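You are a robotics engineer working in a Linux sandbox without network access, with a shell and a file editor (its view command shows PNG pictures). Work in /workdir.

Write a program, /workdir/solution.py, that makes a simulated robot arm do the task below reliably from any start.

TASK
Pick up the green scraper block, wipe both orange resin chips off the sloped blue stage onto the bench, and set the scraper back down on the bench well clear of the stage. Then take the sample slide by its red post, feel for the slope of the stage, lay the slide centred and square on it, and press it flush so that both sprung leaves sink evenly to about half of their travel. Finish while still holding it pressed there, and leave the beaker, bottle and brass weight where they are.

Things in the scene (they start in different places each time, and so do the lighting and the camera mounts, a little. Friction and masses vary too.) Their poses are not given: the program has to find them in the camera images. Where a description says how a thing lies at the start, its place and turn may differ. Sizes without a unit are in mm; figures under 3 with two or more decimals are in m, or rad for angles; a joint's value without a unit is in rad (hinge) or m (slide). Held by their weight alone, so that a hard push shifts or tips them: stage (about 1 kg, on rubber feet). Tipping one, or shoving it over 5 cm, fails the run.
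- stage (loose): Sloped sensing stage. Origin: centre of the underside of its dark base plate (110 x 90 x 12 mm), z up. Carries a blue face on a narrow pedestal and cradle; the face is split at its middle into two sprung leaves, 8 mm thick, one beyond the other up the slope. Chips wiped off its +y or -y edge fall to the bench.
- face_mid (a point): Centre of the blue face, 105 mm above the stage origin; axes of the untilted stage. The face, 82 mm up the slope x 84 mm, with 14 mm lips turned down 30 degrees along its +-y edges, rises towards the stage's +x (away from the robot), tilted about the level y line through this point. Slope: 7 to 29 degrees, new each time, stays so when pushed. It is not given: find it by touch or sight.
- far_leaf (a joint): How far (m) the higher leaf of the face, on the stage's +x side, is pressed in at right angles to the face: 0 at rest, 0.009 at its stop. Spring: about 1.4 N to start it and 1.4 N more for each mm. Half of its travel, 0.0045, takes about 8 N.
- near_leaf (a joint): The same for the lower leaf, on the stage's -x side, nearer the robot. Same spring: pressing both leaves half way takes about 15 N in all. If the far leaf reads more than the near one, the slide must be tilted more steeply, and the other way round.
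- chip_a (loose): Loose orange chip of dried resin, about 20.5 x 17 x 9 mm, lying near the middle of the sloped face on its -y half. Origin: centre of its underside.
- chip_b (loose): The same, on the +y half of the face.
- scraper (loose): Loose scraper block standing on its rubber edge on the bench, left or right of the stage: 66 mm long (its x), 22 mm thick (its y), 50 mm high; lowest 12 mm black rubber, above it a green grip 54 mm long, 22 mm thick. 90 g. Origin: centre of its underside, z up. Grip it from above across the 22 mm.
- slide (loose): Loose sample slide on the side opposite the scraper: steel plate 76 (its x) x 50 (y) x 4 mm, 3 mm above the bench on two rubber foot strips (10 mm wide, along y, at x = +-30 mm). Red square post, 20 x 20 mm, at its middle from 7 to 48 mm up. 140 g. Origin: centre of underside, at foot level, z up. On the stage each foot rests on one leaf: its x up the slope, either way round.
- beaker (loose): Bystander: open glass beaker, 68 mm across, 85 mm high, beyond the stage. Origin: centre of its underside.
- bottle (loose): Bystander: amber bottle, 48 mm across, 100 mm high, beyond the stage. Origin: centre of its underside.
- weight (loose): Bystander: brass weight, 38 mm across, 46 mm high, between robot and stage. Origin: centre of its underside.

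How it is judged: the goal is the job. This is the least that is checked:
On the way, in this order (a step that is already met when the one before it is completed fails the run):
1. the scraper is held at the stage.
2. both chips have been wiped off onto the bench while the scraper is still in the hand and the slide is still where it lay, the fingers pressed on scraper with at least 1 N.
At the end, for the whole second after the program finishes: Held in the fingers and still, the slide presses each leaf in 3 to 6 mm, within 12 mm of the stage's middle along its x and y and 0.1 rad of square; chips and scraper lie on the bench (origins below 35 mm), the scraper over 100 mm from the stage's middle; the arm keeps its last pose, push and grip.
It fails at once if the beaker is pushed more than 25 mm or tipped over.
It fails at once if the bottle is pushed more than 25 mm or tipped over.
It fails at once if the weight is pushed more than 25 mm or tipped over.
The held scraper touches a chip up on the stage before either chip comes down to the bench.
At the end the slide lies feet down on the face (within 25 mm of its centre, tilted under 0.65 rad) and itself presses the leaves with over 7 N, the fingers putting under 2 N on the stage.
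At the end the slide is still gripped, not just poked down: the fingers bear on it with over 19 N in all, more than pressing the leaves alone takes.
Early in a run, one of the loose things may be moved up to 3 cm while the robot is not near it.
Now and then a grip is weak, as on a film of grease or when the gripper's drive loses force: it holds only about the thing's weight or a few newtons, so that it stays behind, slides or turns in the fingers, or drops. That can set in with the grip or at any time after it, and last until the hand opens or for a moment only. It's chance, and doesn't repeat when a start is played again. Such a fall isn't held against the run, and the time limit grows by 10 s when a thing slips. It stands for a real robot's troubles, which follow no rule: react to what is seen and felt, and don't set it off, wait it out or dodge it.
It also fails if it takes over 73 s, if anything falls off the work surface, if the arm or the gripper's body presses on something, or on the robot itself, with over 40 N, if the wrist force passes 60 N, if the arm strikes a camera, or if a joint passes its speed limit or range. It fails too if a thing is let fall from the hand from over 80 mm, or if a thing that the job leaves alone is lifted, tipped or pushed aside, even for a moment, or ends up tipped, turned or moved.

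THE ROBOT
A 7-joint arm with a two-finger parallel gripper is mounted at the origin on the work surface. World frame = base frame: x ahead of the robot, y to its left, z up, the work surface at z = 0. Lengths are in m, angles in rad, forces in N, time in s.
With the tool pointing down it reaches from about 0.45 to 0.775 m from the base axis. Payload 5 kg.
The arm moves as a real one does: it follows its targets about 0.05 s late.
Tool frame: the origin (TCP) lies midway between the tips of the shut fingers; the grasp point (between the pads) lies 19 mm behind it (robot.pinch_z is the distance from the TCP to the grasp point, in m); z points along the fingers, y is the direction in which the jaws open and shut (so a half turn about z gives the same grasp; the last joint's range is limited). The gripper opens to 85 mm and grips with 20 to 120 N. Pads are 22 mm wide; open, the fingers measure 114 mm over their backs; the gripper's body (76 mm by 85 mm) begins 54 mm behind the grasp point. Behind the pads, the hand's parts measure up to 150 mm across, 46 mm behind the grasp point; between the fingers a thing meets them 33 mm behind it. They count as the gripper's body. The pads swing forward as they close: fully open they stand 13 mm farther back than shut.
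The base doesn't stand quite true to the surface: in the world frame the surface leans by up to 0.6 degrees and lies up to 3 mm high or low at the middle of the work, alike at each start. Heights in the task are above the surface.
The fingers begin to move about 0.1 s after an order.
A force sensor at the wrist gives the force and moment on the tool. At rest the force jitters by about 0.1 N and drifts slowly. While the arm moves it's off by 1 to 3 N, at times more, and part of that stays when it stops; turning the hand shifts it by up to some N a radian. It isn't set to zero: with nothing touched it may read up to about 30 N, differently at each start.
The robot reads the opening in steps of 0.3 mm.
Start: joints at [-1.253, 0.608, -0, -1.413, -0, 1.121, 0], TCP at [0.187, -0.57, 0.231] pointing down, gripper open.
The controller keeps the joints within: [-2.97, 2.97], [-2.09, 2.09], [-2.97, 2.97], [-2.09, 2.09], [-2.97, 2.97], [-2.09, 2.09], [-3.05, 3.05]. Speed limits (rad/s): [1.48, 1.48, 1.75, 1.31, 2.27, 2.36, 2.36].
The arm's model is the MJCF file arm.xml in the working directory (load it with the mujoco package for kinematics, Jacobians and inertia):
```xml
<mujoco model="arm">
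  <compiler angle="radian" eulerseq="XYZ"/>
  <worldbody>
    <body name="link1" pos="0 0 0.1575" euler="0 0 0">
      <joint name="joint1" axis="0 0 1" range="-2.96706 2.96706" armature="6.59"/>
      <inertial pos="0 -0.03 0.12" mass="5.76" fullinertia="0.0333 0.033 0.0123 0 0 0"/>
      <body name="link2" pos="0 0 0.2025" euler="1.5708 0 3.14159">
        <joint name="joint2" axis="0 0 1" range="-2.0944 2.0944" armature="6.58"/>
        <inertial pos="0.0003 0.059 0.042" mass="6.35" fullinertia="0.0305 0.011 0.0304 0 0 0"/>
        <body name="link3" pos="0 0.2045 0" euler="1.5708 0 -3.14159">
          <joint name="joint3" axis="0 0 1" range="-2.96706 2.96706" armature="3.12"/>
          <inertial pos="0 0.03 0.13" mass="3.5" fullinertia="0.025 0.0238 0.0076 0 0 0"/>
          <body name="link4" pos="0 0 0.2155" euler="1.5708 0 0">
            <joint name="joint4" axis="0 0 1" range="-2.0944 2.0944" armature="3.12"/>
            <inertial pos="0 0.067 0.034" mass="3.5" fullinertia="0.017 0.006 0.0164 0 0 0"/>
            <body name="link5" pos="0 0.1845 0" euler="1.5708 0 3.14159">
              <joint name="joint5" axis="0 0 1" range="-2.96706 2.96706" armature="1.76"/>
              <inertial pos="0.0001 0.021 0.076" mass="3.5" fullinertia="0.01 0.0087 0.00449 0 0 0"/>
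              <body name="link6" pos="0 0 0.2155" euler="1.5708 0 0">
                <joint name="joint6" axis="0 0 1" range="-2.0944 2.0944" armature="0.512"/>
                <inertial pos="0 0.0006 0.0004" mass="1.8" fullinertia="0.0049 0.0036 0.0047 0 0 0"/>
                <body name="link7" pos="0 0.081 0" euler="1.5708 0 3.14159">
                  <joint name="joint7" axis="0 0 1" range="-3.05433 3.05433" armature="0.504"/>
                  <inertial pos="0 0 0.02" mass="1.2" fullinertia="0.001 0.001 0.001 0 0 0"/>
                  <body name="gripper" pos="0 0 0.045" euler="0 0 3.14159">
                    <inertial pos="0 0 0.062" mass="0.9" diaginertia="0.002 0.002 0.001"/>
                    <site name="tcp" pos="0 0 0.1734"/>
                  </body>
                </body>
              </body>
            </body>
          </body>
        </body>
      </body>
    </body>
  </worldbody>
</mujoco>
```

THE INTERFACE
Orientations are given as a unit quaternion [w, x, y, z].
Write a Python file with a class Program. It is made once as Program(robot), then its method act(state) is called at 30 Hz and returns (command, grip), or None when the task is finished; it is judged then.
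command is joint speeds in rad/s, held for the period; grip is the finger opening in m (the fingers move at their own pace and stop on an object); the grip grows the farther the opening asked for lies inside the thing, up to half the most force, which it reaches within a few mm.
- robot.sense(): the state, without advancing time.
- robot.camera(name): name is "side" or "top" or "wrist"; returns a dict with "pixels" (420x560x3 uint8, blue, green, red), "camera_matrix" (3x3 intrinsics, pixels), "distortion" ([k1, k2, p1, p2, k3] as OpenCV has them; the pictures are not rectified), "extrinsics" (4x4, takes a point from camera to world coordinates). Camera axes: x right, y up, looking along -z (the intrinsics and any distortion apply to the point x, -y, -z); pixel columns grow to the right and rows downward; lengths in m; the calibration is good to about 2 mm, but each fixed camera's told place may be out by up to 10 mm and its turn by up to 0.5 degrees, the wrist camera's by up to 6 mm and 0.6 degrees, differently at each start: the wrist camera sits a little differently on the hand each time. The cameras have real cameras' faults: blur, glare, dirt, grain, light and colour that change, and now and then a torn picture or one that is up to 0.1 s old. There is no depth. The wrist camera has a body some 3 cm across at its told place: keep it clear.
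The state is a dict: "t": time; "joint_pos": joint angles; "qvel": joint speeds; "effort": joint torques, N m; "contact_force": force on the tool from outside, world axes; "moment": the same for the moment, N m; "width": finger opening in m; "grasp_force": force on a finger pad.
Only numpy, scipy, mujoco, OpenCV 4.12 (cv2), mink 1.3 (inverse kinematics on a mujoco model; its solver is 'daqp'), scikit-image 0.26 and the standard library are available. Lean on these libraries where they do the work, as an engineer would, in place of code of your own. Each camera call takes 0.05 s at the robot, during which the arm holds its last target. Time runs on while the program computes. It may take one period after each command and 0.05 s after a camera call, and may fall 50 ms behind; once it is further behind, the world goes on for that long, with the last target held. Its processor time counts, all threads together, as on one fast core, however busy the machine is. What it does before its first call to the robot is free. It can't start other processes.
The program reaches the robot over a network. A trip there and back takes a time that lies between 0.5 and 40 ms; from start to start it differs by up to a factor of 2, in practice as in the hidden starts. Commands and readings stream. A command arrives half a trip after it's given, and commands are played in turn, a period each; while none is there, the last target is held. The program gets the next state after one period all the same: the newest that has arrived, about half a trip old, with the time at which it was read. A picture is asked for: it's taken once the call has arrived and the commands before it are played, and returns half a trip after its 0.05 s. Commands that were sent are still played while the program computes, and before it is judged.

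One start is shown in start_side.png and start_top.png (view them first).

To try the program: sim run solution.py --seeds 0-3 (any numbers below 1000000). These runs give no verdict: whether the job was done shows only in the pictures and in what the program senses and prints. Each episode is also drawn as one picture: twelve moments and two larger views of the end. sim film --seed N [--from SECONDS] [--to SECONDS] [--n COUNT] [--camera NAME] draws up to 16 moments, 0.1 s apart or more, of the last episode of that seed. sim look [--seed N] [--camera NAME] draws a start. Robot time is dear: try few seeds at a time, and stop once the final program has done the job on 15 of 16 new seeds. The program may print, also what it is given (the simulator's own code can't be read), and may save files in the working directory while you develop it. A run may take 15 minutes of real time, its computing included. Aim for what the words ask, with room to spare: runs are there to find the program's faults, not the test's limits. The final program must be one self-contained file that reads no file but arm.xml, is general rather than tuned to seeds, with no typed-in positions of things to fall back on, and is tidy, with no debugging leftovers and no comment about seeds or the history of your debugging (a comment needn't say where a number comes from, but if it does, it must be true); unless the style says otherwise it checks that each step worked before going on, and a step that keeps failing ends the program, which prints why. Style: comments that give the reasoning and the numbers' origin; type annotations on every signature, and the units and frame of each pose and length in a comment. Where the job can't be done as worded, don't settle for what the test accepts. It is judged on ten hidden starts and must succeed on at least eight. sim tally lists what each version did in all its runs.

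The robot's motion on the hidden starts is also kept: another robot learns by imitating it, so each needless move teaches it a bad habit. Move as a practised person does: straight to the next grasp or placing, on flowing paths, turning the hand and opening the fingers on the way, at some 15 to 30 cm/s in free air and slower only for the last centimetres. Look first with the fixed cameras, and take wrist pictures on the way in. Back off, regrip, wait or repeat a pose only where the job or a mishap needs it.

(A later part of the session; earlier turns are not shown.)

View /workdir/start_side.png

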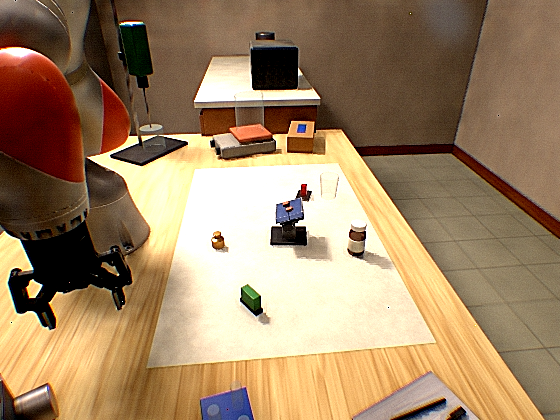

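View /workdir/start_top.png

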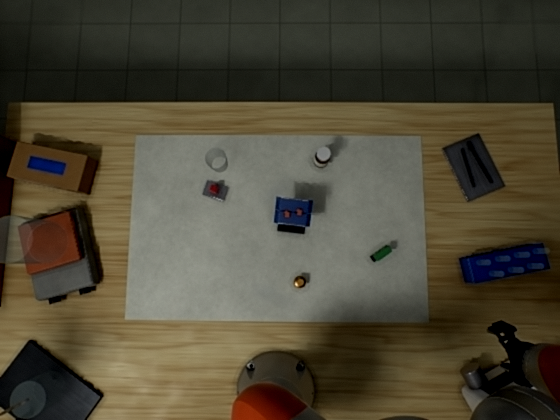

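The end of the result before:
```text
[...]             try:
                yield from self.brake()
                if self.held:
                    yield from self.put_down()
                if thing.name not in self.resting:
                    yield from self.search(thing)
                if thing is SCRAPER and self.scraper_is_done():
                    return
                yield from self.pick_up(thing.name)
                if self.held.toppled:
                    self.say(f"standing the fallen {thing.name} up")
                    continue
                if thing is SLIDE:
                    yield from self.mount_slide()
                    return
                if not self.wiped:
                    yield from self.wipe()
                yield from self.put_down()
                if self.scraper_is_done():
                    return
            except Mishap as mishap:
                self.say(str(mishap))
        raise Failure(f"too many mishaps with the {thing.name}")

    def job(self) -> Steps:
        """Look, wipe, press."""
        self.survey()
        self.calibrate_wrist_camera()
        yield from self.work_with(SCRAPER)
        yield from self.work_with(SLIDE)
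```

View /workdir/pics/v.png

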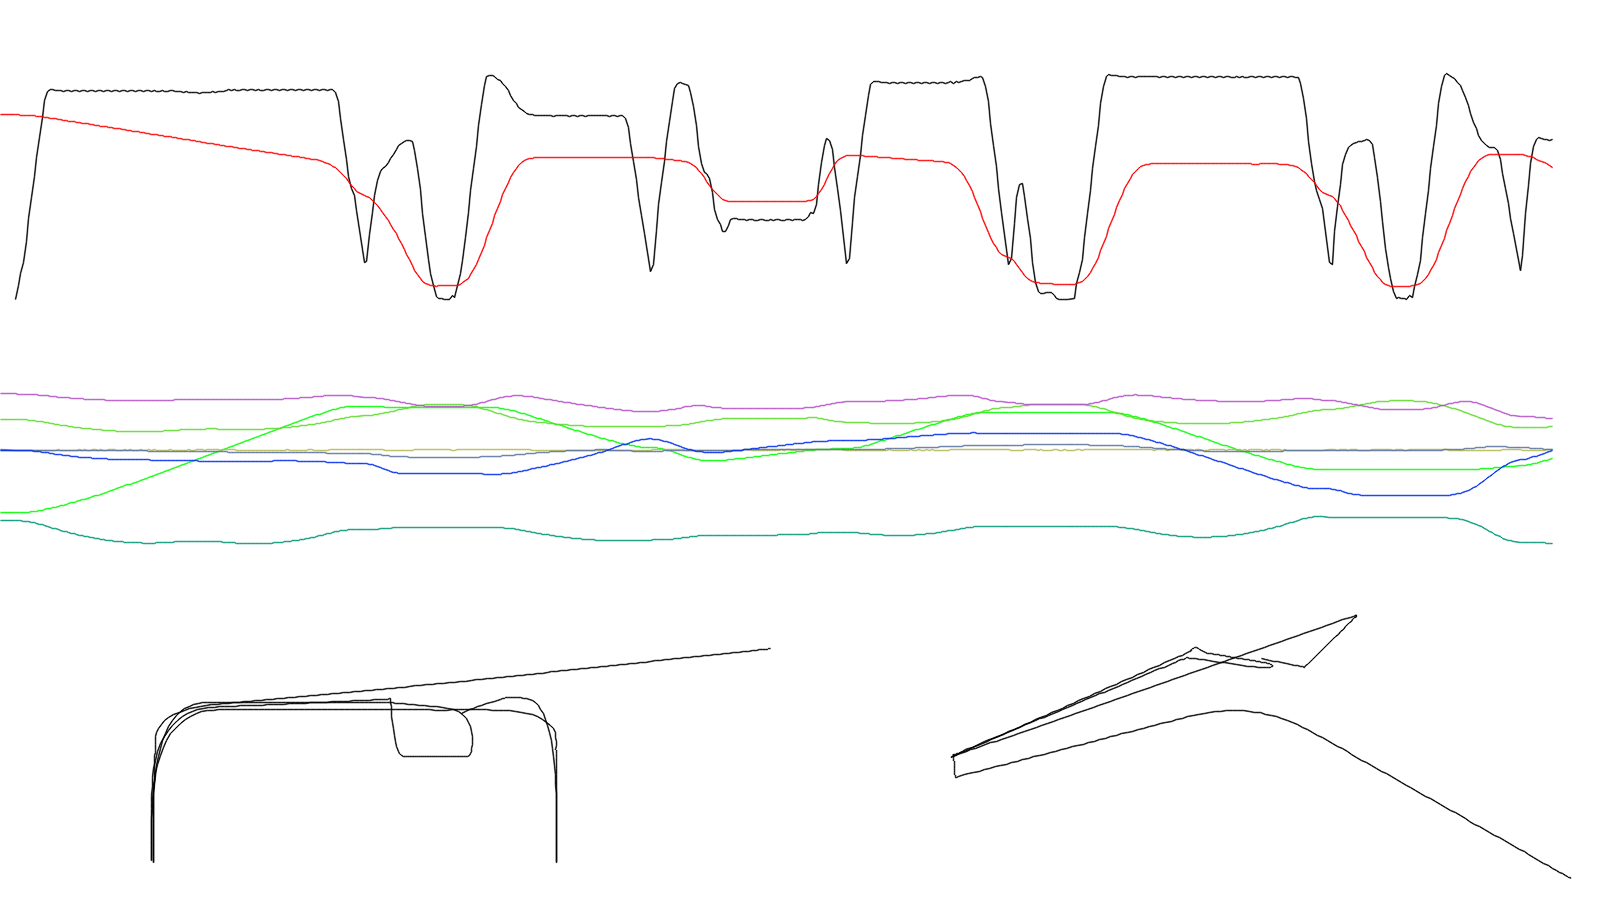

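```bash
cd /workdir && cat -n solution.py | sed -n 1,560p
```

```bash
cd /workdir && cat -n solution.py | sed -n 560,1200p
```

```text
     1	"""Wipe two chips off a sloped stage with a scraper, then press a sample slide flush onto it.
     2	
     3	The top camera gives rough places. Wrist pictures taken on the way in give exact ones, by fitting
     4	the things' known edges to the picture. The press is done by touch: the wrist force sets the depth
     5	and the wrist moment levels the slide, and a last picture checks that the leaves have sunk evenly.
     6	
     7	Units are m, rad, N and s unless a comment says otherwise. Conventions:
     8	- A *pose* or *place* is [x, y, z, yaw, rise] in the world frame, see frame(). No roll is needed:
     9	  the jaws always stay level, like the line that the stage's face is tilted about.
    10	- The *hand frame* is the tool frame turned over: origin at the TCP, z up the fingers, y along the
    11	  jaws' travel, x towards the wrist camera. With rise 0 the hand points straight down.
    12	- The *face frame* has its origin at the middle of the face, x up the slope, z out of the face.
    13	- A *grasp* is [x, z, rise] of the held thing's origin in the hand frame. The pads fix the rest.
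    14	- A *box* is [lowest corner, highest corner].
    15	"""
    16	
    17	from collections import deque
    18	from dataclasses import dataclass, replace
    19	from itertools import product
    20	from typing import Any, Callable, Generator, Optional, Sequence
    21	
    22	import cv2
    23	import mink
    24	import mujoco
    25	import numpy as np
    26	from scipy.optimize import least_squares
    27	from scipy.spatial.transform import Rotation
    28	
    29	cv2.setNumThreads(1)  # the time of all threads is charged, so more of them gain nothing
    30	
    31	Array = np.ndarray
    32	Steps = Generator[tuple[Array, float], None, Any]  # yields (joint speeds, opening) once a period
    33	Discs = Sequence[tuple[Array, float]]  # (centre, radius) pairs, m, world frame
    34	
    35	
    36	class Mishap(Exception):
    37	    """A step went wrong; starting it afresh may mend that."""
    38	
    39	
    40	class Failure(Exception):
    41	    """The job cannot go on."""
    42	
    43	
    44	# ------------------------------------------------------------------------------------------------
    45	# Geometry
    46	# ------------------------------------------------------------------------------------------------
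    47	
    48	FLIP = np.diag([1.0, -1.0, -1.0, 1.0])  # half turn about x: tool <-> hand, told camera <-> OpenCV's
    49	
    50	
    51	def frame(x: float, y: float, z: float, yaw: float = 0.0, rise: float = 0.0) -> Array:
    52	    """4x4 frame at x, y, z (m), turned by `yaw` about z, its x axis then raised by `rise` (rad)."""
    53	    cy, sy, cr, sr = np.cos(yaw), np.sin(yaw), np.cos(rise), np.sin(rise)
    54	    return np.array([[cy * cr, -sy, -cy * sr, x], [sy * cr, cy, -sy * sr, y], [sr, 0, cr, z], [0, 0, 0, 1]])
    55	
    56	
    57	def pose_frame(pose: Array) -> Array:
    58	    """4x4 frame of a pose, in the world frame."""
    59	    return frame(*pose)
    60	
    61	
    62	def grasp_frame(grasp: Array) -> Array:
    63	    """4x4 frame of the held thing, in the hand frame."""
    64	    return frame(grasp[0], 0, grasp[1], 0, grasp[2])
    65	
    66	
    67	def small_motion(values: Array) -> Array:
    68	    """4x4 transform of a shift (m) and a rotation vector (rad), six values in all."""
    69	    transform = frame(*values[:3])
    70	    transform[:3, :3] = Rotation.from_rotvec(values[3:]).as_matrix()
    71	    return transform
    72	
    73	
    74	def apply(transform: Array, points: Any) -> Array:
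    75	    """Points (..., 3; m) carried through a 4x4 transform."""
    76	    return np.asarray(points, float) @ transform[:3, :3].T + transform[:3, 3]
    77	
    78	
    79	def wrap(angle: float, period: float = 2 * np.pi) -> float:
    80	    """The equivalent angle nearest to zero (rad)."""
    81	    return (angle + period / 2) % period - period / 2
    82	
    83	
    84	def azimuth(pose: Array) -> float:
    85	    """Direction (rad) in which a pose lies from the arm's base."""
    86	    return float(np.arctan2(pose[1], pose[0]))
    87	
    88	
    89	def twist(pose: Array) -> float:
    90	    """Yaw (rad) of a pose counted from its azimuth: about what the last joint has to turn."""
    91	    return wrap(pose[3] - azimuth(pose))
    92	
    93	
    94	def apart(a: Array, b: Array) -> float:
    95	    """Level distance (m) between two points or poses in the world frame."""
    96	    return float(np.linalg.norm(a[:2] - b[:2]))
    97	
    98	
    99	def at_height(pose: Array, z: float) -> Array:
   100	    """The same pose or point at world height z (m)."""
   101	    return np.r_[pose[:2], z, pose[3:]]
   102	
   103	
   104	def on_face(face: Array, x: float, y: float, z: float) -> Array:
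   105	    """World place, square to the face, of the point x, y, z (m, face frame)."""
   106	    return np.r_[apply(pose_frame(face), [x, y, z]), face[3:]]
   107	
   108	
   109	def hand_for(place: Array, grasp: Array) -> Array:
   110	    """World pose of the hand that holds a thing with `grasp` at the world `place`."""
   111	    hand = pose_frame(place) @ np.linalg.inv(grasp_frame(grasp))
   112	    return np.r_[hand[:3, 3], place[3], place[4] - grasp[2]]
   113	
   114	
   115	def corners(box: Array) -> Array:
   116	    """The eight corners (m, box's frame) of a box."""
   117	    return np.array(list(product(*box.T)))
   118	
   119	
   120	def level_grid(centre: Array, half: Sequence[float], z: float, cell: float) -> Array:
   121	    """Points (rows along x, columns along y, 3) of a rectangle at height z; m, frame of `centre`."""
   122	    xs, ys = (np.arange(-h, h + cell / 2, cell) for h in half)
   123	    return np.stack(np.broadcast_arrays(centre[0] + xs[:, None], centre[1] + ys, z), -1)
   124	
   125	
   126	# ------------------------------------------------------------------------------------------------
   127	# What the things look like
   128	# ------------------------------------------------------------------------------------------------
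   129	
   130	# Kinds of edge: a colour that ends, dark against light, a step in brightness either way, such a step
   131	# that shows only in some lights, a thin dark line, and blue against the face's grey trim.
   132	BLUE, GREEN, RED, DARK, STEP, FOLD, GROOVE, TRIM = range(8)
   133	# Weights of blue, green and red for each. Glare turns the trim bluish white, so a rise in red counts there.
   134	EDGE_COLOURS = np.array([[1, -0.5, -0.5], [-0.5, 1, -0.5], [-0.5, -0.5, 1], [-1 / 3] * 3,
   135	                         [1 / 3] * 3, [1 / 3] * 3, [1 / 3] * 3, [0.8, 0, -1]], np.float32)
   136	
   137	# The stage, from the task: height of the face above the bench, half sizes in the face frame (m).
   138	FACE_HEIGHT, FACE_X, FACE_Y = 0.105, 0.041, 0.042
   139	SLOPE_MIDDLE, SLOPE_MOST = np.radians(18), np.radians(29)
   140	STAGE_RADIUS, STAGE_TOP = 0.07, 0.125  # m; upright cylinder round the stage at its steepest
   141	# Where edges show in wrist pictures (m), from a joint fit to many such pictures.
   142	LIP_Y, LIP_Z = 0.0555, -0.0073  # outer edge of a lip, face frame
   143	TRIM_X = 0.0383  # where the blue meets the grey trim at either end, face frame
   144	PAD_X, PAD_INNER, PAD_OUTER, PAD_TIP = 0.0098, 0.0423, 0.0499, 0.0148  # fully open pads, hand frame
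   145	ROUNDING = 0.0006  # boxes have rounded edges, which show this far inside the sharp ones
   146	
   147	
   148	def line(start: Any, end: Any, outward: Any, kind: int, step: float = 0.004) -> Array:
   149	    """Samples `step` (m) apart on an edge. A row is: point (m), direction, outward direction, kind."""
   150	    start, end = np.asarray(start, float), np.asarray(end, float)
   151	    length = np.linalg.norm(end - start)
   152	    count = max(2, round(length / step))
   153	    share = np.arange(1, count + 1)[:, None] / (count + 1)
   154	    rest = np.r_[(end - start) / length, outward, kind]
   155	    return np.hstack([start + share * (end - start), np.tile(rest, (count, 1))])
   156	
   157	
   158	def outline(box: Array, eye: Array, kind: int, step: float) -> Array:
   159	    """Edge samples on the silhouette of a box seen from `eye` (m, box's frame)."""
   160	    facing = np.array([eye < box[0], eye > box[1]])
   161	    rows = []
   162	    for along, side_a, side_b in product(range(3), range(2), range(2)):
   163	        a, b = (along + 1) % 3, (along + 2) % 3
   164	        if facing[side_a, a] != facing[side_b, b]:
   165	            ends, outward = box.copy(), np.zeros(3)
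   166	            ends[:, a], ends[:, b] = box[side_a, a], box[side_b, b]
   167	            outward[a], outward[b] = 2 * side_a - 1, 2 * side_b - 1
   168	            rows.append(line(*(ends - ROUNDING * outward), outward, kind, step))
   169	    return np.vstack(rows)
   170	
   171	
   172	def face_edges() -> Array:
   173	    """Edge samples (face frame) of the blue face: its rim, the lips' folds and the split between the leaves."""
   174	    rows = [line([0, -FACE_Y, 0], [0, FACE_Y, 0], [1, 0, 0], GROOVE)]
   175	    for s in (-1, 1):
   176	        rows += [line([-FACE_X, s * LIP_Y, LIP_Z], [FACE_X, s * LIP_Y, LIP_Z], [0, s, -0.5], BLUE, 0.003),
   177	                 line([s * TRIM_X, -FACE_Y, 0], [s * TRIM_X, FACE_Y, 0], [s, 0, 0], TRIM),
   178	                 line([-FACE_X, s * FACE_Y, 0], [FACE_X, s * FACE_Y, 0], [0, s, 0], FOLD)]
   179	        rows += [line([x, s * FACE_Y, 0], [x, s * LIP_Y, LIP_Z], [np.sign(x) or 1, 0, 0], BLUE if x else GROOVE)
   180	                 for x in (-FACE_X, 0, FACE_X)]
   181	    return np.vstack(rows)
   182	
   183	
   184	def finger_edges() -> Array:
   185	    """Edge samples (hand frame) where the fully open pads stand dark against the bench."""
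   186	    rows = []
   187	    for s in (-1, 1):
   188	        inner, outer = s * PAD_INNER, s * PAD_OUTER
   189	        rows += [line([PAD_X, inner, PAD_TIP], [PAD_X, outer, PAD_TIP], [0, 0, -1], DARK, 0.001),
   190	                 line([PAD_X, inner, PAD_TIP], [-PAD_X, inner, PAD_TIP], [0, -s, -1], DARK, 0.002),
   191	                 line([-PAD_X, inner, PAD_TIP], [-PAD_X, inner, PAD_TIP + 0.030], [-1, -s, 0], DARK, 0.003),
   192	                 line([PAD_X, outer, PAD_TIP], [PAD_X, outer, PAD_TIP + 0.012], [1, s, 0], DARK, 0.002)]
   193	    return np.vstack(rows)
   194	
   195	
   196	FACE_EDGES, FINGER_EDGES = face_edges(), finger_edges()
   197	
   198	
   199	@dataclass(frozen=True, eq=False)
   200	class Thing:
   201	    """A coloured handle on a wider foot, gripped across its y. Boxes in m, in its own frame."""
   202	
   203	    name: str
   204	    colour: int
   205	    handle: Array
   206	    foot: Array
   207	    foot_edge: int
   208	    lying_height: float  # m; of its origin above the bench, when it has fallen on its long side
   209	    lying_rise: float  # rad; how far it has then turned over
   210	    turn_scatter: float  # rad; a turn in the fingers that the wrist camera can make up, with a margin
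   211	    toppled: bool = False
   212	
   213	    @property
   214	    def thickness(self) -> float:
   215	        """Size (m) between the jaws."""
   216	        return 2 * self.handle[1, 1]
   217	
   218	    def crosswise(self) -> "Thing":
   219	        """The same thing with x and y swapped, so that falling on its long side is a rise."""
   220	        swap = [1, 0, 2]
   221	        return replace(self, handle=self.handle[:, swap], foot=self.foot[:, swap], toppled=not self.toppled)
   222	
   223	    def edges(self, eye: Array) -> Array:
   224	        """Edge samples seen from `eye` (m, own frame), less those that the handle hides."""
   225	        foot = outline(self.foot, eye, self.foot_edge, 0.004)
   226	        cuts = (self.handle[:, None] + [[[-0.001]], [[0.001]]] - foot[:, :3]) / (eye - foot[:, :3] + 1e-12)
   227	        hidden = np.maximum(cuts.min(0).max(1), 0) < cuts.max(0).min(1)
   228	        return np.vstack([outline(self.handle, eye, self.colour, 0.002), foot[~hidden]])
   229	
   230	
   231	# Sizes from the task. A fallen slide rests on its plate's edge and the top edge of its post.
   232	SCRAPER = Thing("scraper", GREEN, np.array([[-0.027, -0.011, 0.012], [0.027, 0.011, 0.050]]),
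   233	                np.array([[-0.033, -0.011, 0.0], [0.033, 0.011, 0.012]]), DARK, 0.011, np.radians(90), 0.075)
   234	SLIDE = Thing("slide", RED, np.array([[-0.010, -0.010, 0.007], [0.010, 0.010, 0.048]]),
   235	              np.array([[-0.038, -0.025, 0.003], [0.038, 0.025, 0.007]]), STEP, 0.026, np.radians(110), 0.15)
   236	
   237	
   238	# ------------------------------------------------------------------------------------------------
   239	# Vision
   240	# ------------------------------------------------------------------------------------------------
   241	
   242	# The part of the bench that is searched (m, world frame): the grey mat before the arm, which
   243	# leaves out the coloured clutter around it.
   244	WORK_CENTRE, WORK_HALF = np.array([0.58, 0.0]), (0.26, 0.48)
   245	COARSE_CELL, FINE_CELL = 0.004, 0.002  # m; a little over a pixel of the top and the wrist camera
   246	FAINT_EDGE = 0.025  # least contrast taken for an edge, as a share of the mat's brightness
   247	FAINT_TINT = 0.06  # least blurred tint taken for a coloured thing
   248	GOOD_FIT = 0.6  # least support of a fit that is believed; right ones mostly have over 0.8
   249	
   250	
   251	class View:
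   252	    """One picture, scaled so that the mat is 1 in each colour, and the camera that took it."""
   253	
   254	    def __init__(self, shot: dict[str, Array], mount_error: Array = np.eye(4)) -> None:
   255	        self.pose = shot["extrinsics"] @ mount_error @ FLIP  # camera to world, looking along +z
   256	        self.matrix, self.distortion = shot["camera_matrix"], shot["distortion"]
   257	        self.image = cv2.GaussianBlur(shot["pixels"].astype(np.float32), (0, 0), 0.8)
   258	        self.hidden = np.zeros(self.image.shape[:2], np.uint8)
   259	        mat = self.project(level_grid(WORK_CENTRE, WORK_HALF, 0.0, 0.02))
   260	        seen = self.sees(mat)
   261	        colours = self.sample(mat)[seen] if seen.sum() > 30 else self.image[::8, ::8].reshape(-1, 3)
   262	        self.image /= np.percentile(colours, 60, axis=0).astype(np.float32) + 1
   263	
   264	    def project(self, points: Array) -> Array:
   265	        """Pixels (..., 2) of points (..., 3; m, world frame).
   266	
   267	        OpenCV's lens model, written out because cv2.projectPoints also computes a large Jacobian.
   268	        """
   269	        local = (points - self.pose[:3, 3]) @ self.pose[:3, :3]
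   270	        depth = np.maximum(local[..., 2], 0.01)
   271	        x, y = local[..., 0] / depth, local[..., 1] / depth
   272	        k1, k2, p1, p2, k3 = self.distortion
   273	        r2 = np.minimum(x * x + y * y, 1.5)  # the polynomial folds back far outside the picture
< truncated lines 274-330 >
...ARSE_CELL)
   331	    slope = np.stack(np.gradient(np.log(view.sample(view.project(grid)).mean(-1) + 0.05)))
   332	    slope /= np.linalg.norm(slope, axis=0) + 0.015  # so that faint glass counts like a strong edge
   333	    offset = np.mgrid[-12:13, -12:13] * COARSE_CELL
   334	    distance = np.linalg.norm(offset, axis=0) + 1e-9
   335	    finds: list[tuple[Array, float]] = []
   336	    for radius, sign in ((0.020, -1), (0.020, -1), (0.034, 1)):
   337	        ring = np.exp(-0.5 * ((distance - radius) / 0.003) ** 2)
   338	        kernels = sign * offset / distance * ring / ring.sum()
   339	        score = sum(cv2.filter2D(part, -1, kernel) for part, kernel in zip(slope, kernels))
   340	        score *= outside(grid, [*avoid, *finds])
   341	        finds.append((grid[np.unravel_index(score.argmax(), score.shape)], 0.10))
   342	    return np.array([[*centre[:2], 0.034, 0.100] for centre, _ in finds])
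   343	
   344	
   345	@dataclass
   346	class Model:
   347	    """Edges to be fitted to a picture."""
   348	
   349	    edges: Callable[[Array], Array]  # samples, given the camera's place (m, model's frame)
   350	    place: Callable[[Array], Array] = pose_frame  # 4x4 model to world, given the fitted values
   351	
   352	    def probe(self, view: View, values: Array, reach: int) -> tuple[Array, Array, Array, Array]:
   353	        """Visible samples, their pixels and outward normals, and the contrast -reach..reach pixels off."""
   354	        pose = self.place(values)
   355	        edges = self.edges(apply(np.linalg.inv(pose), view.pose[:3, 3]))
   356	        points = edges[:, :3] + 1e-3 * np.stack([0 * edges[:, :3], edges[:, 3:6], edges[:, 6:9]])
   357	        here, ahead, out = view.project(apply(pose, points))
   358	        normal = (ahead - here)[:, ::-1] * [1, -1]
   359	        normal *= np.sign(np.sum(normal * (out - here), 1, keepdims=True))
   360	        normal /= np.linalg.norm(normal, axis=1, keepdims=True) + 1e-9
   361	        colours = view.sample(here[:, None] + np.arange(-reach - 2, reach + 3)[:, None] * normal[:, None])
   362	        kinds = edges[:, 9:].astype(int)
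   363	        level = np.einsum("nsc,nc->ns", colours, EDGE_COLOURS[kinds[:, 0]])
   364	        drop = level[:, 1:-3] - level[:, 3:-1]
   365	        dip = np.minimum(level[:, :-4], level[:, 4:]) - level[:, 2:-2]
   366	        contrast = np.where(kinds == GROOVE, dip, np.where((kinds == STEP) | (kinds == FOLD), np.abs(drop), drop))
   367	        seen = view.sees(here)
   368	        return edges[seen], here[seen], normal[seen], contrast[seen]
   369	
   370	    def score(self, view: View, values: Array, reach: int = 2) -> float:
   371	        """Mean contrast within `reach` pixels of the edges, capped so that no strong edge rules."""
   372	        contrast = self.probe(view, values, reach)[3]
   373	        return np.clip(contrast.max(1), 0, 0.12).sum() / (len(contrast) + 10)
   374	
   375	    def best_guess(self, view: View, guesses: Sequence[Array], reach: int = 2) -> Array:
   376	        """The guess at the values that scores highest."""
   377	        return max(guesses, key=lambda guess: self.score(view, guess, reach))
   378	
   379	    def fit(self, view: View, start: Array, prior: Array, spread: Sequence[float],
   380	            reaches: Sequence[int] = (8, 4, 3)) -> tuple[Array, float]:
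   381	        """Fitted values, and their support: the share of visible samples that lie on an edge.
   382	
   383	        Each round finds the edges within its reach (pixels) and solves for them robustly. A value
   384	        that is `spread` away from its `prior` costs as much as a sample that is one pixel off.
   385	        """
   386	        values, support = np.array(start, float), 0.0
   387	        for reach in reaches:
   388	            edges, pixels, normal, contrast = self.probe(view, values, reach + 1)
   389	            if len(edges) < 15:
   390	                return values, 0.0
   391	            offsets = np.arange(-reach, reach + 1)
   392	            peak = np.argmax(contrast[:, 1:-1] * (1 - 0.4 * (offsets / reach) ** 2), 1)  # nearer wins ties
   393	            before, top, after = np.take_along_axis(contrast, peak[:, None] + np.arange(3), 1).T
   394	            fraction = np.clip(0.5 * (after - before) / np.maximum(2 * top - before - after, 1e-6), -1, 1)
   395	            found = pixels + (offsets[peak] + fraction)[:, None] * normal
   396	            # A plain step is easily a shadow's, so it counts half.
   397	            weight = np.clip(top / FAINT_EDGE - 0.7, 0, 1) * np.where(np.isin(edges[:, 9], (STEP, FOLD)), 0.5, 1.0)
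   398	
   399	            def misses(trial: Array) -> Array:
   400	                return np.sum((view.project(apply(self.place(trial), edges[:, :3])) - found) * normal, 1)
   401	
   402	            def residuals(trial: Array) -> Array:
   403	                # Cauchy loss on the samples alone: scipy's own would weaken the prior as well.
   404	                miss, knee = misses(trial), reach / 4
   405	                robust = np.sign(miss) * knee * np.sqrt(np.log1p((miss / knee) ** 2))
   406	                return np.r_[weight * robust, (trial - prior) / spread]
   407	
   408	            values = least_squares(residuals, values, x_scale=spread, ftol=1e-3, max_nfev=12).x
   409	            due = (top > FAINT_EDGE) | (edges[:, 9] != FOLD)
   410	            support = float(np.sum((np.abs(misses(values)) < 1.5) & (top > FAINT_EDGE)) / max(due.sum(), 15))
   411	        return values, support
   412	
   413	
   414	def guess_place(view: View, thing: Thing, middle: Array, z: float, rise: float) -> Array:
   415	    """World place at height z with this rise whose handle's middle is over `middle` (m, world)."""
   416	    places = np.array([[*middle[:2], z, yaw, rise] for yaw in np.arange(0, 2 * np.pi if rise else np.pi, 0.13)])
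   417	    places[:, :2] += np.sin(rise) * thing.handle[:, 2].mean() * np.c_[np.cos(places[:, 3]), np.sin(places[:, 3])]
   418	    return Model(thing.edges).best_guess(view, places)
   419	
   420	
   421	def locate_thing(view: View, thing: Thing, near: Array, reach: float) -> tuple[Array, float]:
   422	    """World place and support of a thing that rests as at the place `near`, within `reach` (m) of it."""
   423	    grid = level_grid(near, (reach, reach), apply(pose_frame(near), thing.handle.mean(0))[2], FINE_CELL)
   424	    spot, strength = colour_peak(view, thing.colour, grid, 0.012)
   425	    if strength < FAINT_TINT / 2:
   426	        return near, 0.0
   427	    tint = view.tint(grid, thing.colour) * ~outside(grid, [(spot, 0.045)])
   428	    patch, eye = grid[tint >= 0.4 * tint.max()].mean(0), view.pose[:3, 3]
   429	    # On the bench, height and rise are known better than one picture tells; on the face they are not.
   430	    spread = [0.05, 0.05, 0.003, 1, 0.05] if near[2] > FACE_HEIGHT / 2 else [0.05, 0.05, 0.0003, 1, 0.001]
   431	    # The coloured patch is the whole handle or, where haze greys its shaded sides, only its top.
   432	    model, fits = Model(thing.edges), []
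   433	    for height in (patch[2], apply(pose_frame(near), corners(thing.handle))[:, 2].max()):
   434	        middle = eye + (patch - eye) * (eye[2] - height) / (eye[2] - patch[2])
   435	        start = guess_place(view, thing, middle, near[2], near[4])
   436	        fits.append(model.fit(view, start, start, spread))
   437	        if fits[-1][1] > 0.9:
   438	            break
   439	    return max(fits, key=lambda fit: model.score(view, fit[0]))
   440	
   441	
   442	def rough_faces(view: View, near: Array) -> list[Array]:
   443	    """Two world places for the face, with a middling slope, from the blue about the point `near`.
   444	
   445	    The first spans the largest blue patch, as steel and glass glint bluish too. The second spans
   446	    all the large ones, as glare can blank the face between its lips.
   447	    """
   448	    grid = level_grid(near, (0.11, 0.11), FACE_HEIGHT, FINE_CELL)
   449	    tint = view.tint(grid, BLUE)
   450	    mask = cv2.morphologyEx(np.uint8(tint >= 0.3 * np.percentile(tint, 98)), cv2.MORPH_OPEN, np.ones((2, 2)))
   451	    _, labels = cv2.connectedComponents(cv2.dilate(mask, np.ones((4, 4))))  # bridges the split
   452	    blueness = np.bincount(labels.ravel(), (tint * mask).ravel())
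   453	    places = []
   454	    for share in (1.0, 0.15):
   455	        patch = (blueness[labels] >= share * blueness.max()) & (mask > 0)
   456	        (x, y), _, angle = cv2.minAreaRect(grid[patch][:, :2].astype(np.float32))
   457	        places.append(np.array([x, y, FACE_HEIGHT, wrap(np.radians(angle), np.pi / 2), SLOPE_MIDDLE]))
   458	    return places
   459	
   460	
   461	def locate_face(view: View, near: Array) -> tuple[Array, float]:
   462	    """World place (rise = slope) and support of the face, which is expected at the place `near`."""
   463	    model, spread = Model(lambda eye: FACE_EDGES), [0.05, 0.05, 0.0008, 1, 0.5]
   464	    best = model.fit(view, near, at_height(near, FACE_HEIGHT), spread)
   465	    # Glare can blank a lip, which puts the blue patch up to a lip's width off; the slope shifts it in x.
   466	    shifts = list(product((-0.008, -0.002, 0.004), np.linspace(-0.012, 0.012, 5), [0], [0], (-0.1, 0.1)))
   467	    for rough in rough_faces(view, near):
   468	        if best[1] < 0.8:
   469	            start = model.best_guess(view, [rough + shift for shift in shifts], 5)
   470	            best = max(best, model.fit(view, start, rough, spread, (10, 6, 4, 3)), key=lambda fit: fit[1])
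   471	    return best
   472	
   473	
   474	def leaf_step(view: View, face: Array) -> Optional[float]:
   475	    """How much deeper (m) the far leaf is pressed than the near one, or None if that does not show.
   476	
   477	    The deeper a leaf sinks, the closer together its two lips look from the wrist camera.
   478	    """
   479	    depths = []
   480	    for end in (1, -1):
   481	        lips = np.vstack([line([end * 0.002, s * LIP_Y, LIP_Z], [end * TRIM_X, s * LIP_Y, LIP_Z],
   482	                               [0, s, -0.5], BLUE, 0.001) for s in (-1, 1)])
   483	        model = Model(lambda eye: lips, lambda sunk: pose_frame(on_face(face, 0, sunk[0], -sunk[1])))
   484	        expected = np.array([0, 0.0045])  # m: shift along y, and depth
   485	        (_, depth), support = model.fit(view, expected, expected, [0.002, 0.005], (6, 3, 3))
   486	        if support < GOOD_FIT:
   487	            return None
   488	        depths.append(depth)
   489	    return depths[0] - depths[1]
   490	
   491	
   492	def orange(view: View, grid: Array) -> Array:
   493	    """Which points of a 1 mm grid (m, world frame) lie in an orange patch at least 5 mm across."""
   494	    pixels = view.project(grid)
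   495	    blue, _, red = np.moveaxis(view.sample(pixels), -1, 0)
   496	    mask = np.uint8(((red - blue) / (red + 0.15) > 0.2) & view.sees(pixels))
   497	    return cv2.morphologyEx(mask, cv2.MORPH_OPEN, np.ones((5, 5))) > 0
   498	
   499	
   500	def chips_on_face(view: View, face: Array) -> Array:
   501	    """Points x, y (m, face frame) of the face and its lips that a chip covers."""
   502	    grid = level_grid(np.zeros(2), (FACE_X - 0.002, LIP_Y - 0.002), 0.0, 0.001)
   503	    grid[..., 2] = np.interp(np.abs(grid[..., 1]), [FACE_Y, LIP_Y], [0, LIP_Z])
   504	    return grid[orange(view, apply(pose_frame(face), grid))][:, :2]
   505	
   506	
   507	def litter_about(view: View, centre: Array) -> Array:
   508	    """Points x, y (m, world frame) within 0.1 m of `centre` that a chip or the brass weight covers."""
   509	    grid = level_grid(centre, (0.1, 0.1), 0.005, 0.001)
   510	    return grid[orange(view, grid)][::7, :2]
   511	
   512	
   513	# ------------------------------------------------------------------------------------------------
   514	# Planning
   515	# ------------------------------------------------------------------------------------------------
   516	
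   517	PERIOD = 1 / 30  # s
   518	JOINT_SPEEDS = 0.85 * np.array([1.48, 1.48, 1.75, 1.31, 2.27, 2.36, 2.36])  # rad/s, under the limits
   519	CRUISE, ACCELERATION = 0.28, 0.8  # m/s and m/s^2 in free air
   520	SETTLE = 0.15  # s; the arm's lag and the age of a stale picture
   521	LOOK_SPEED = 0.05  # m/s through a wrist picture, which holds the arm for a moment and may be stale
   522	POSE_SCALE = np.array([1, 1, 1, 0.16, 0.3])  # m of path per m or rad: turns keep to about 1.7 and 0.9 rad/s
   523	SHOULDER_HEIGHT, UPPER_ARM, FOREARM = 0.36, 0.42, 0.40  # m, from arm.xml
   524	WRIST_BEHIND_TCP = 0.2994  # m to joint 6, from arm.xml
   525	SENSOR_BEHIND_TCP = 0.2184  # m to link 7's origin, which a fingertip push shows the moment to be about
   526	INNER_REACH, OUTER_REACH = 0.47, 0.75  # m from the base axis; inside the task's range for an upright hand
   527	
   528	
   529	def plan_path(points: Array, fillet: float, speed: float, start_speed: float, end_speed: float) -> tuple[Array, Array]:
   530	    """Times (s) and world poses along a polyline of poses with its corners rounded.
   531	
   532	    A corner's curve begins up to `fillet` (m) from it. Speeds are in m/s, measured with POSE_SCALE.
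   533	    """
   534	    scaled = points * POSE_SCALE
   535	    scaled = scaled[np.r_[True, np.linalg.norm(np.diff(scaled, axis=0), axis=1) > 1e-5]]
   536	    legs = np.linalg.norm(np.diff(scaled, axis=0), axis=1)
   537	    if not len(legs):
   538	        return np.zeros(1), points[-1:]
   539	    room = legs / 2
   540	    room[[0, -1]] = 0.75 * legs[[0, -1]]
   541	    share = np.minimum(room, fillet) / legs
   542	    u = np.linspace(0, 1, 60)[:, None]
   543	    pieces = [scaled[:1]]
   544	    for i, corner in enumerate(scaled[1:-1]):
   545	        before, after = share[i] * (scaled[i] - corner), share[i + 1] * (scaled[i + 2] - corner)
   546	        pieces.append(corner + (1 - u) ** 2 * before + u ** 2 * after)
   547	    curve = np.vstack([*pieces, scaled[-1:]])
   548	    along = np.r_[0, np.cumsum(np.linalg.norm(np.diff(curve, axis=0), axis=1))]
   549	    marks, gap = np.linspace(0, along[-1], max(40, round(along[-1] / 0.003)), retstep=True)
   550	    curve = np.stack([np.interp(marks, along, column) for column in curve.T], 1)
   551	    # Cap the squared speed in bends and at the ends, then let it change only at ACCELERATION.
   552	    bend = np.r_[0, np.linalg.norm(np.diff(curve, 2, axis=0), axis=1) / gap ** 2, 0]
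   553	    cap = np.minimum(speed ** 2, 1.5 * ACCELERATION / (bend + 1e-6))
   554	    cap[[0, -1]] = min(start_speed, speed) ** 2, end_speed ** 2
   555	    pace = np.sqrt(np.min(cap + 2 * ACCELERATION * np.abs(marks[:, None] - marks), axis=1))
   556	    return np.r_[0, np.cumsum(2 * gap / (pace[1:] + pace[:-1]))], curve / POSE_SCALE
   557	
   558	
   559	def strain(pose: Array) -> float:
   560	    """How far (about m) a world pose of the hand lies outside the arm's easy range, elbow up."""
```

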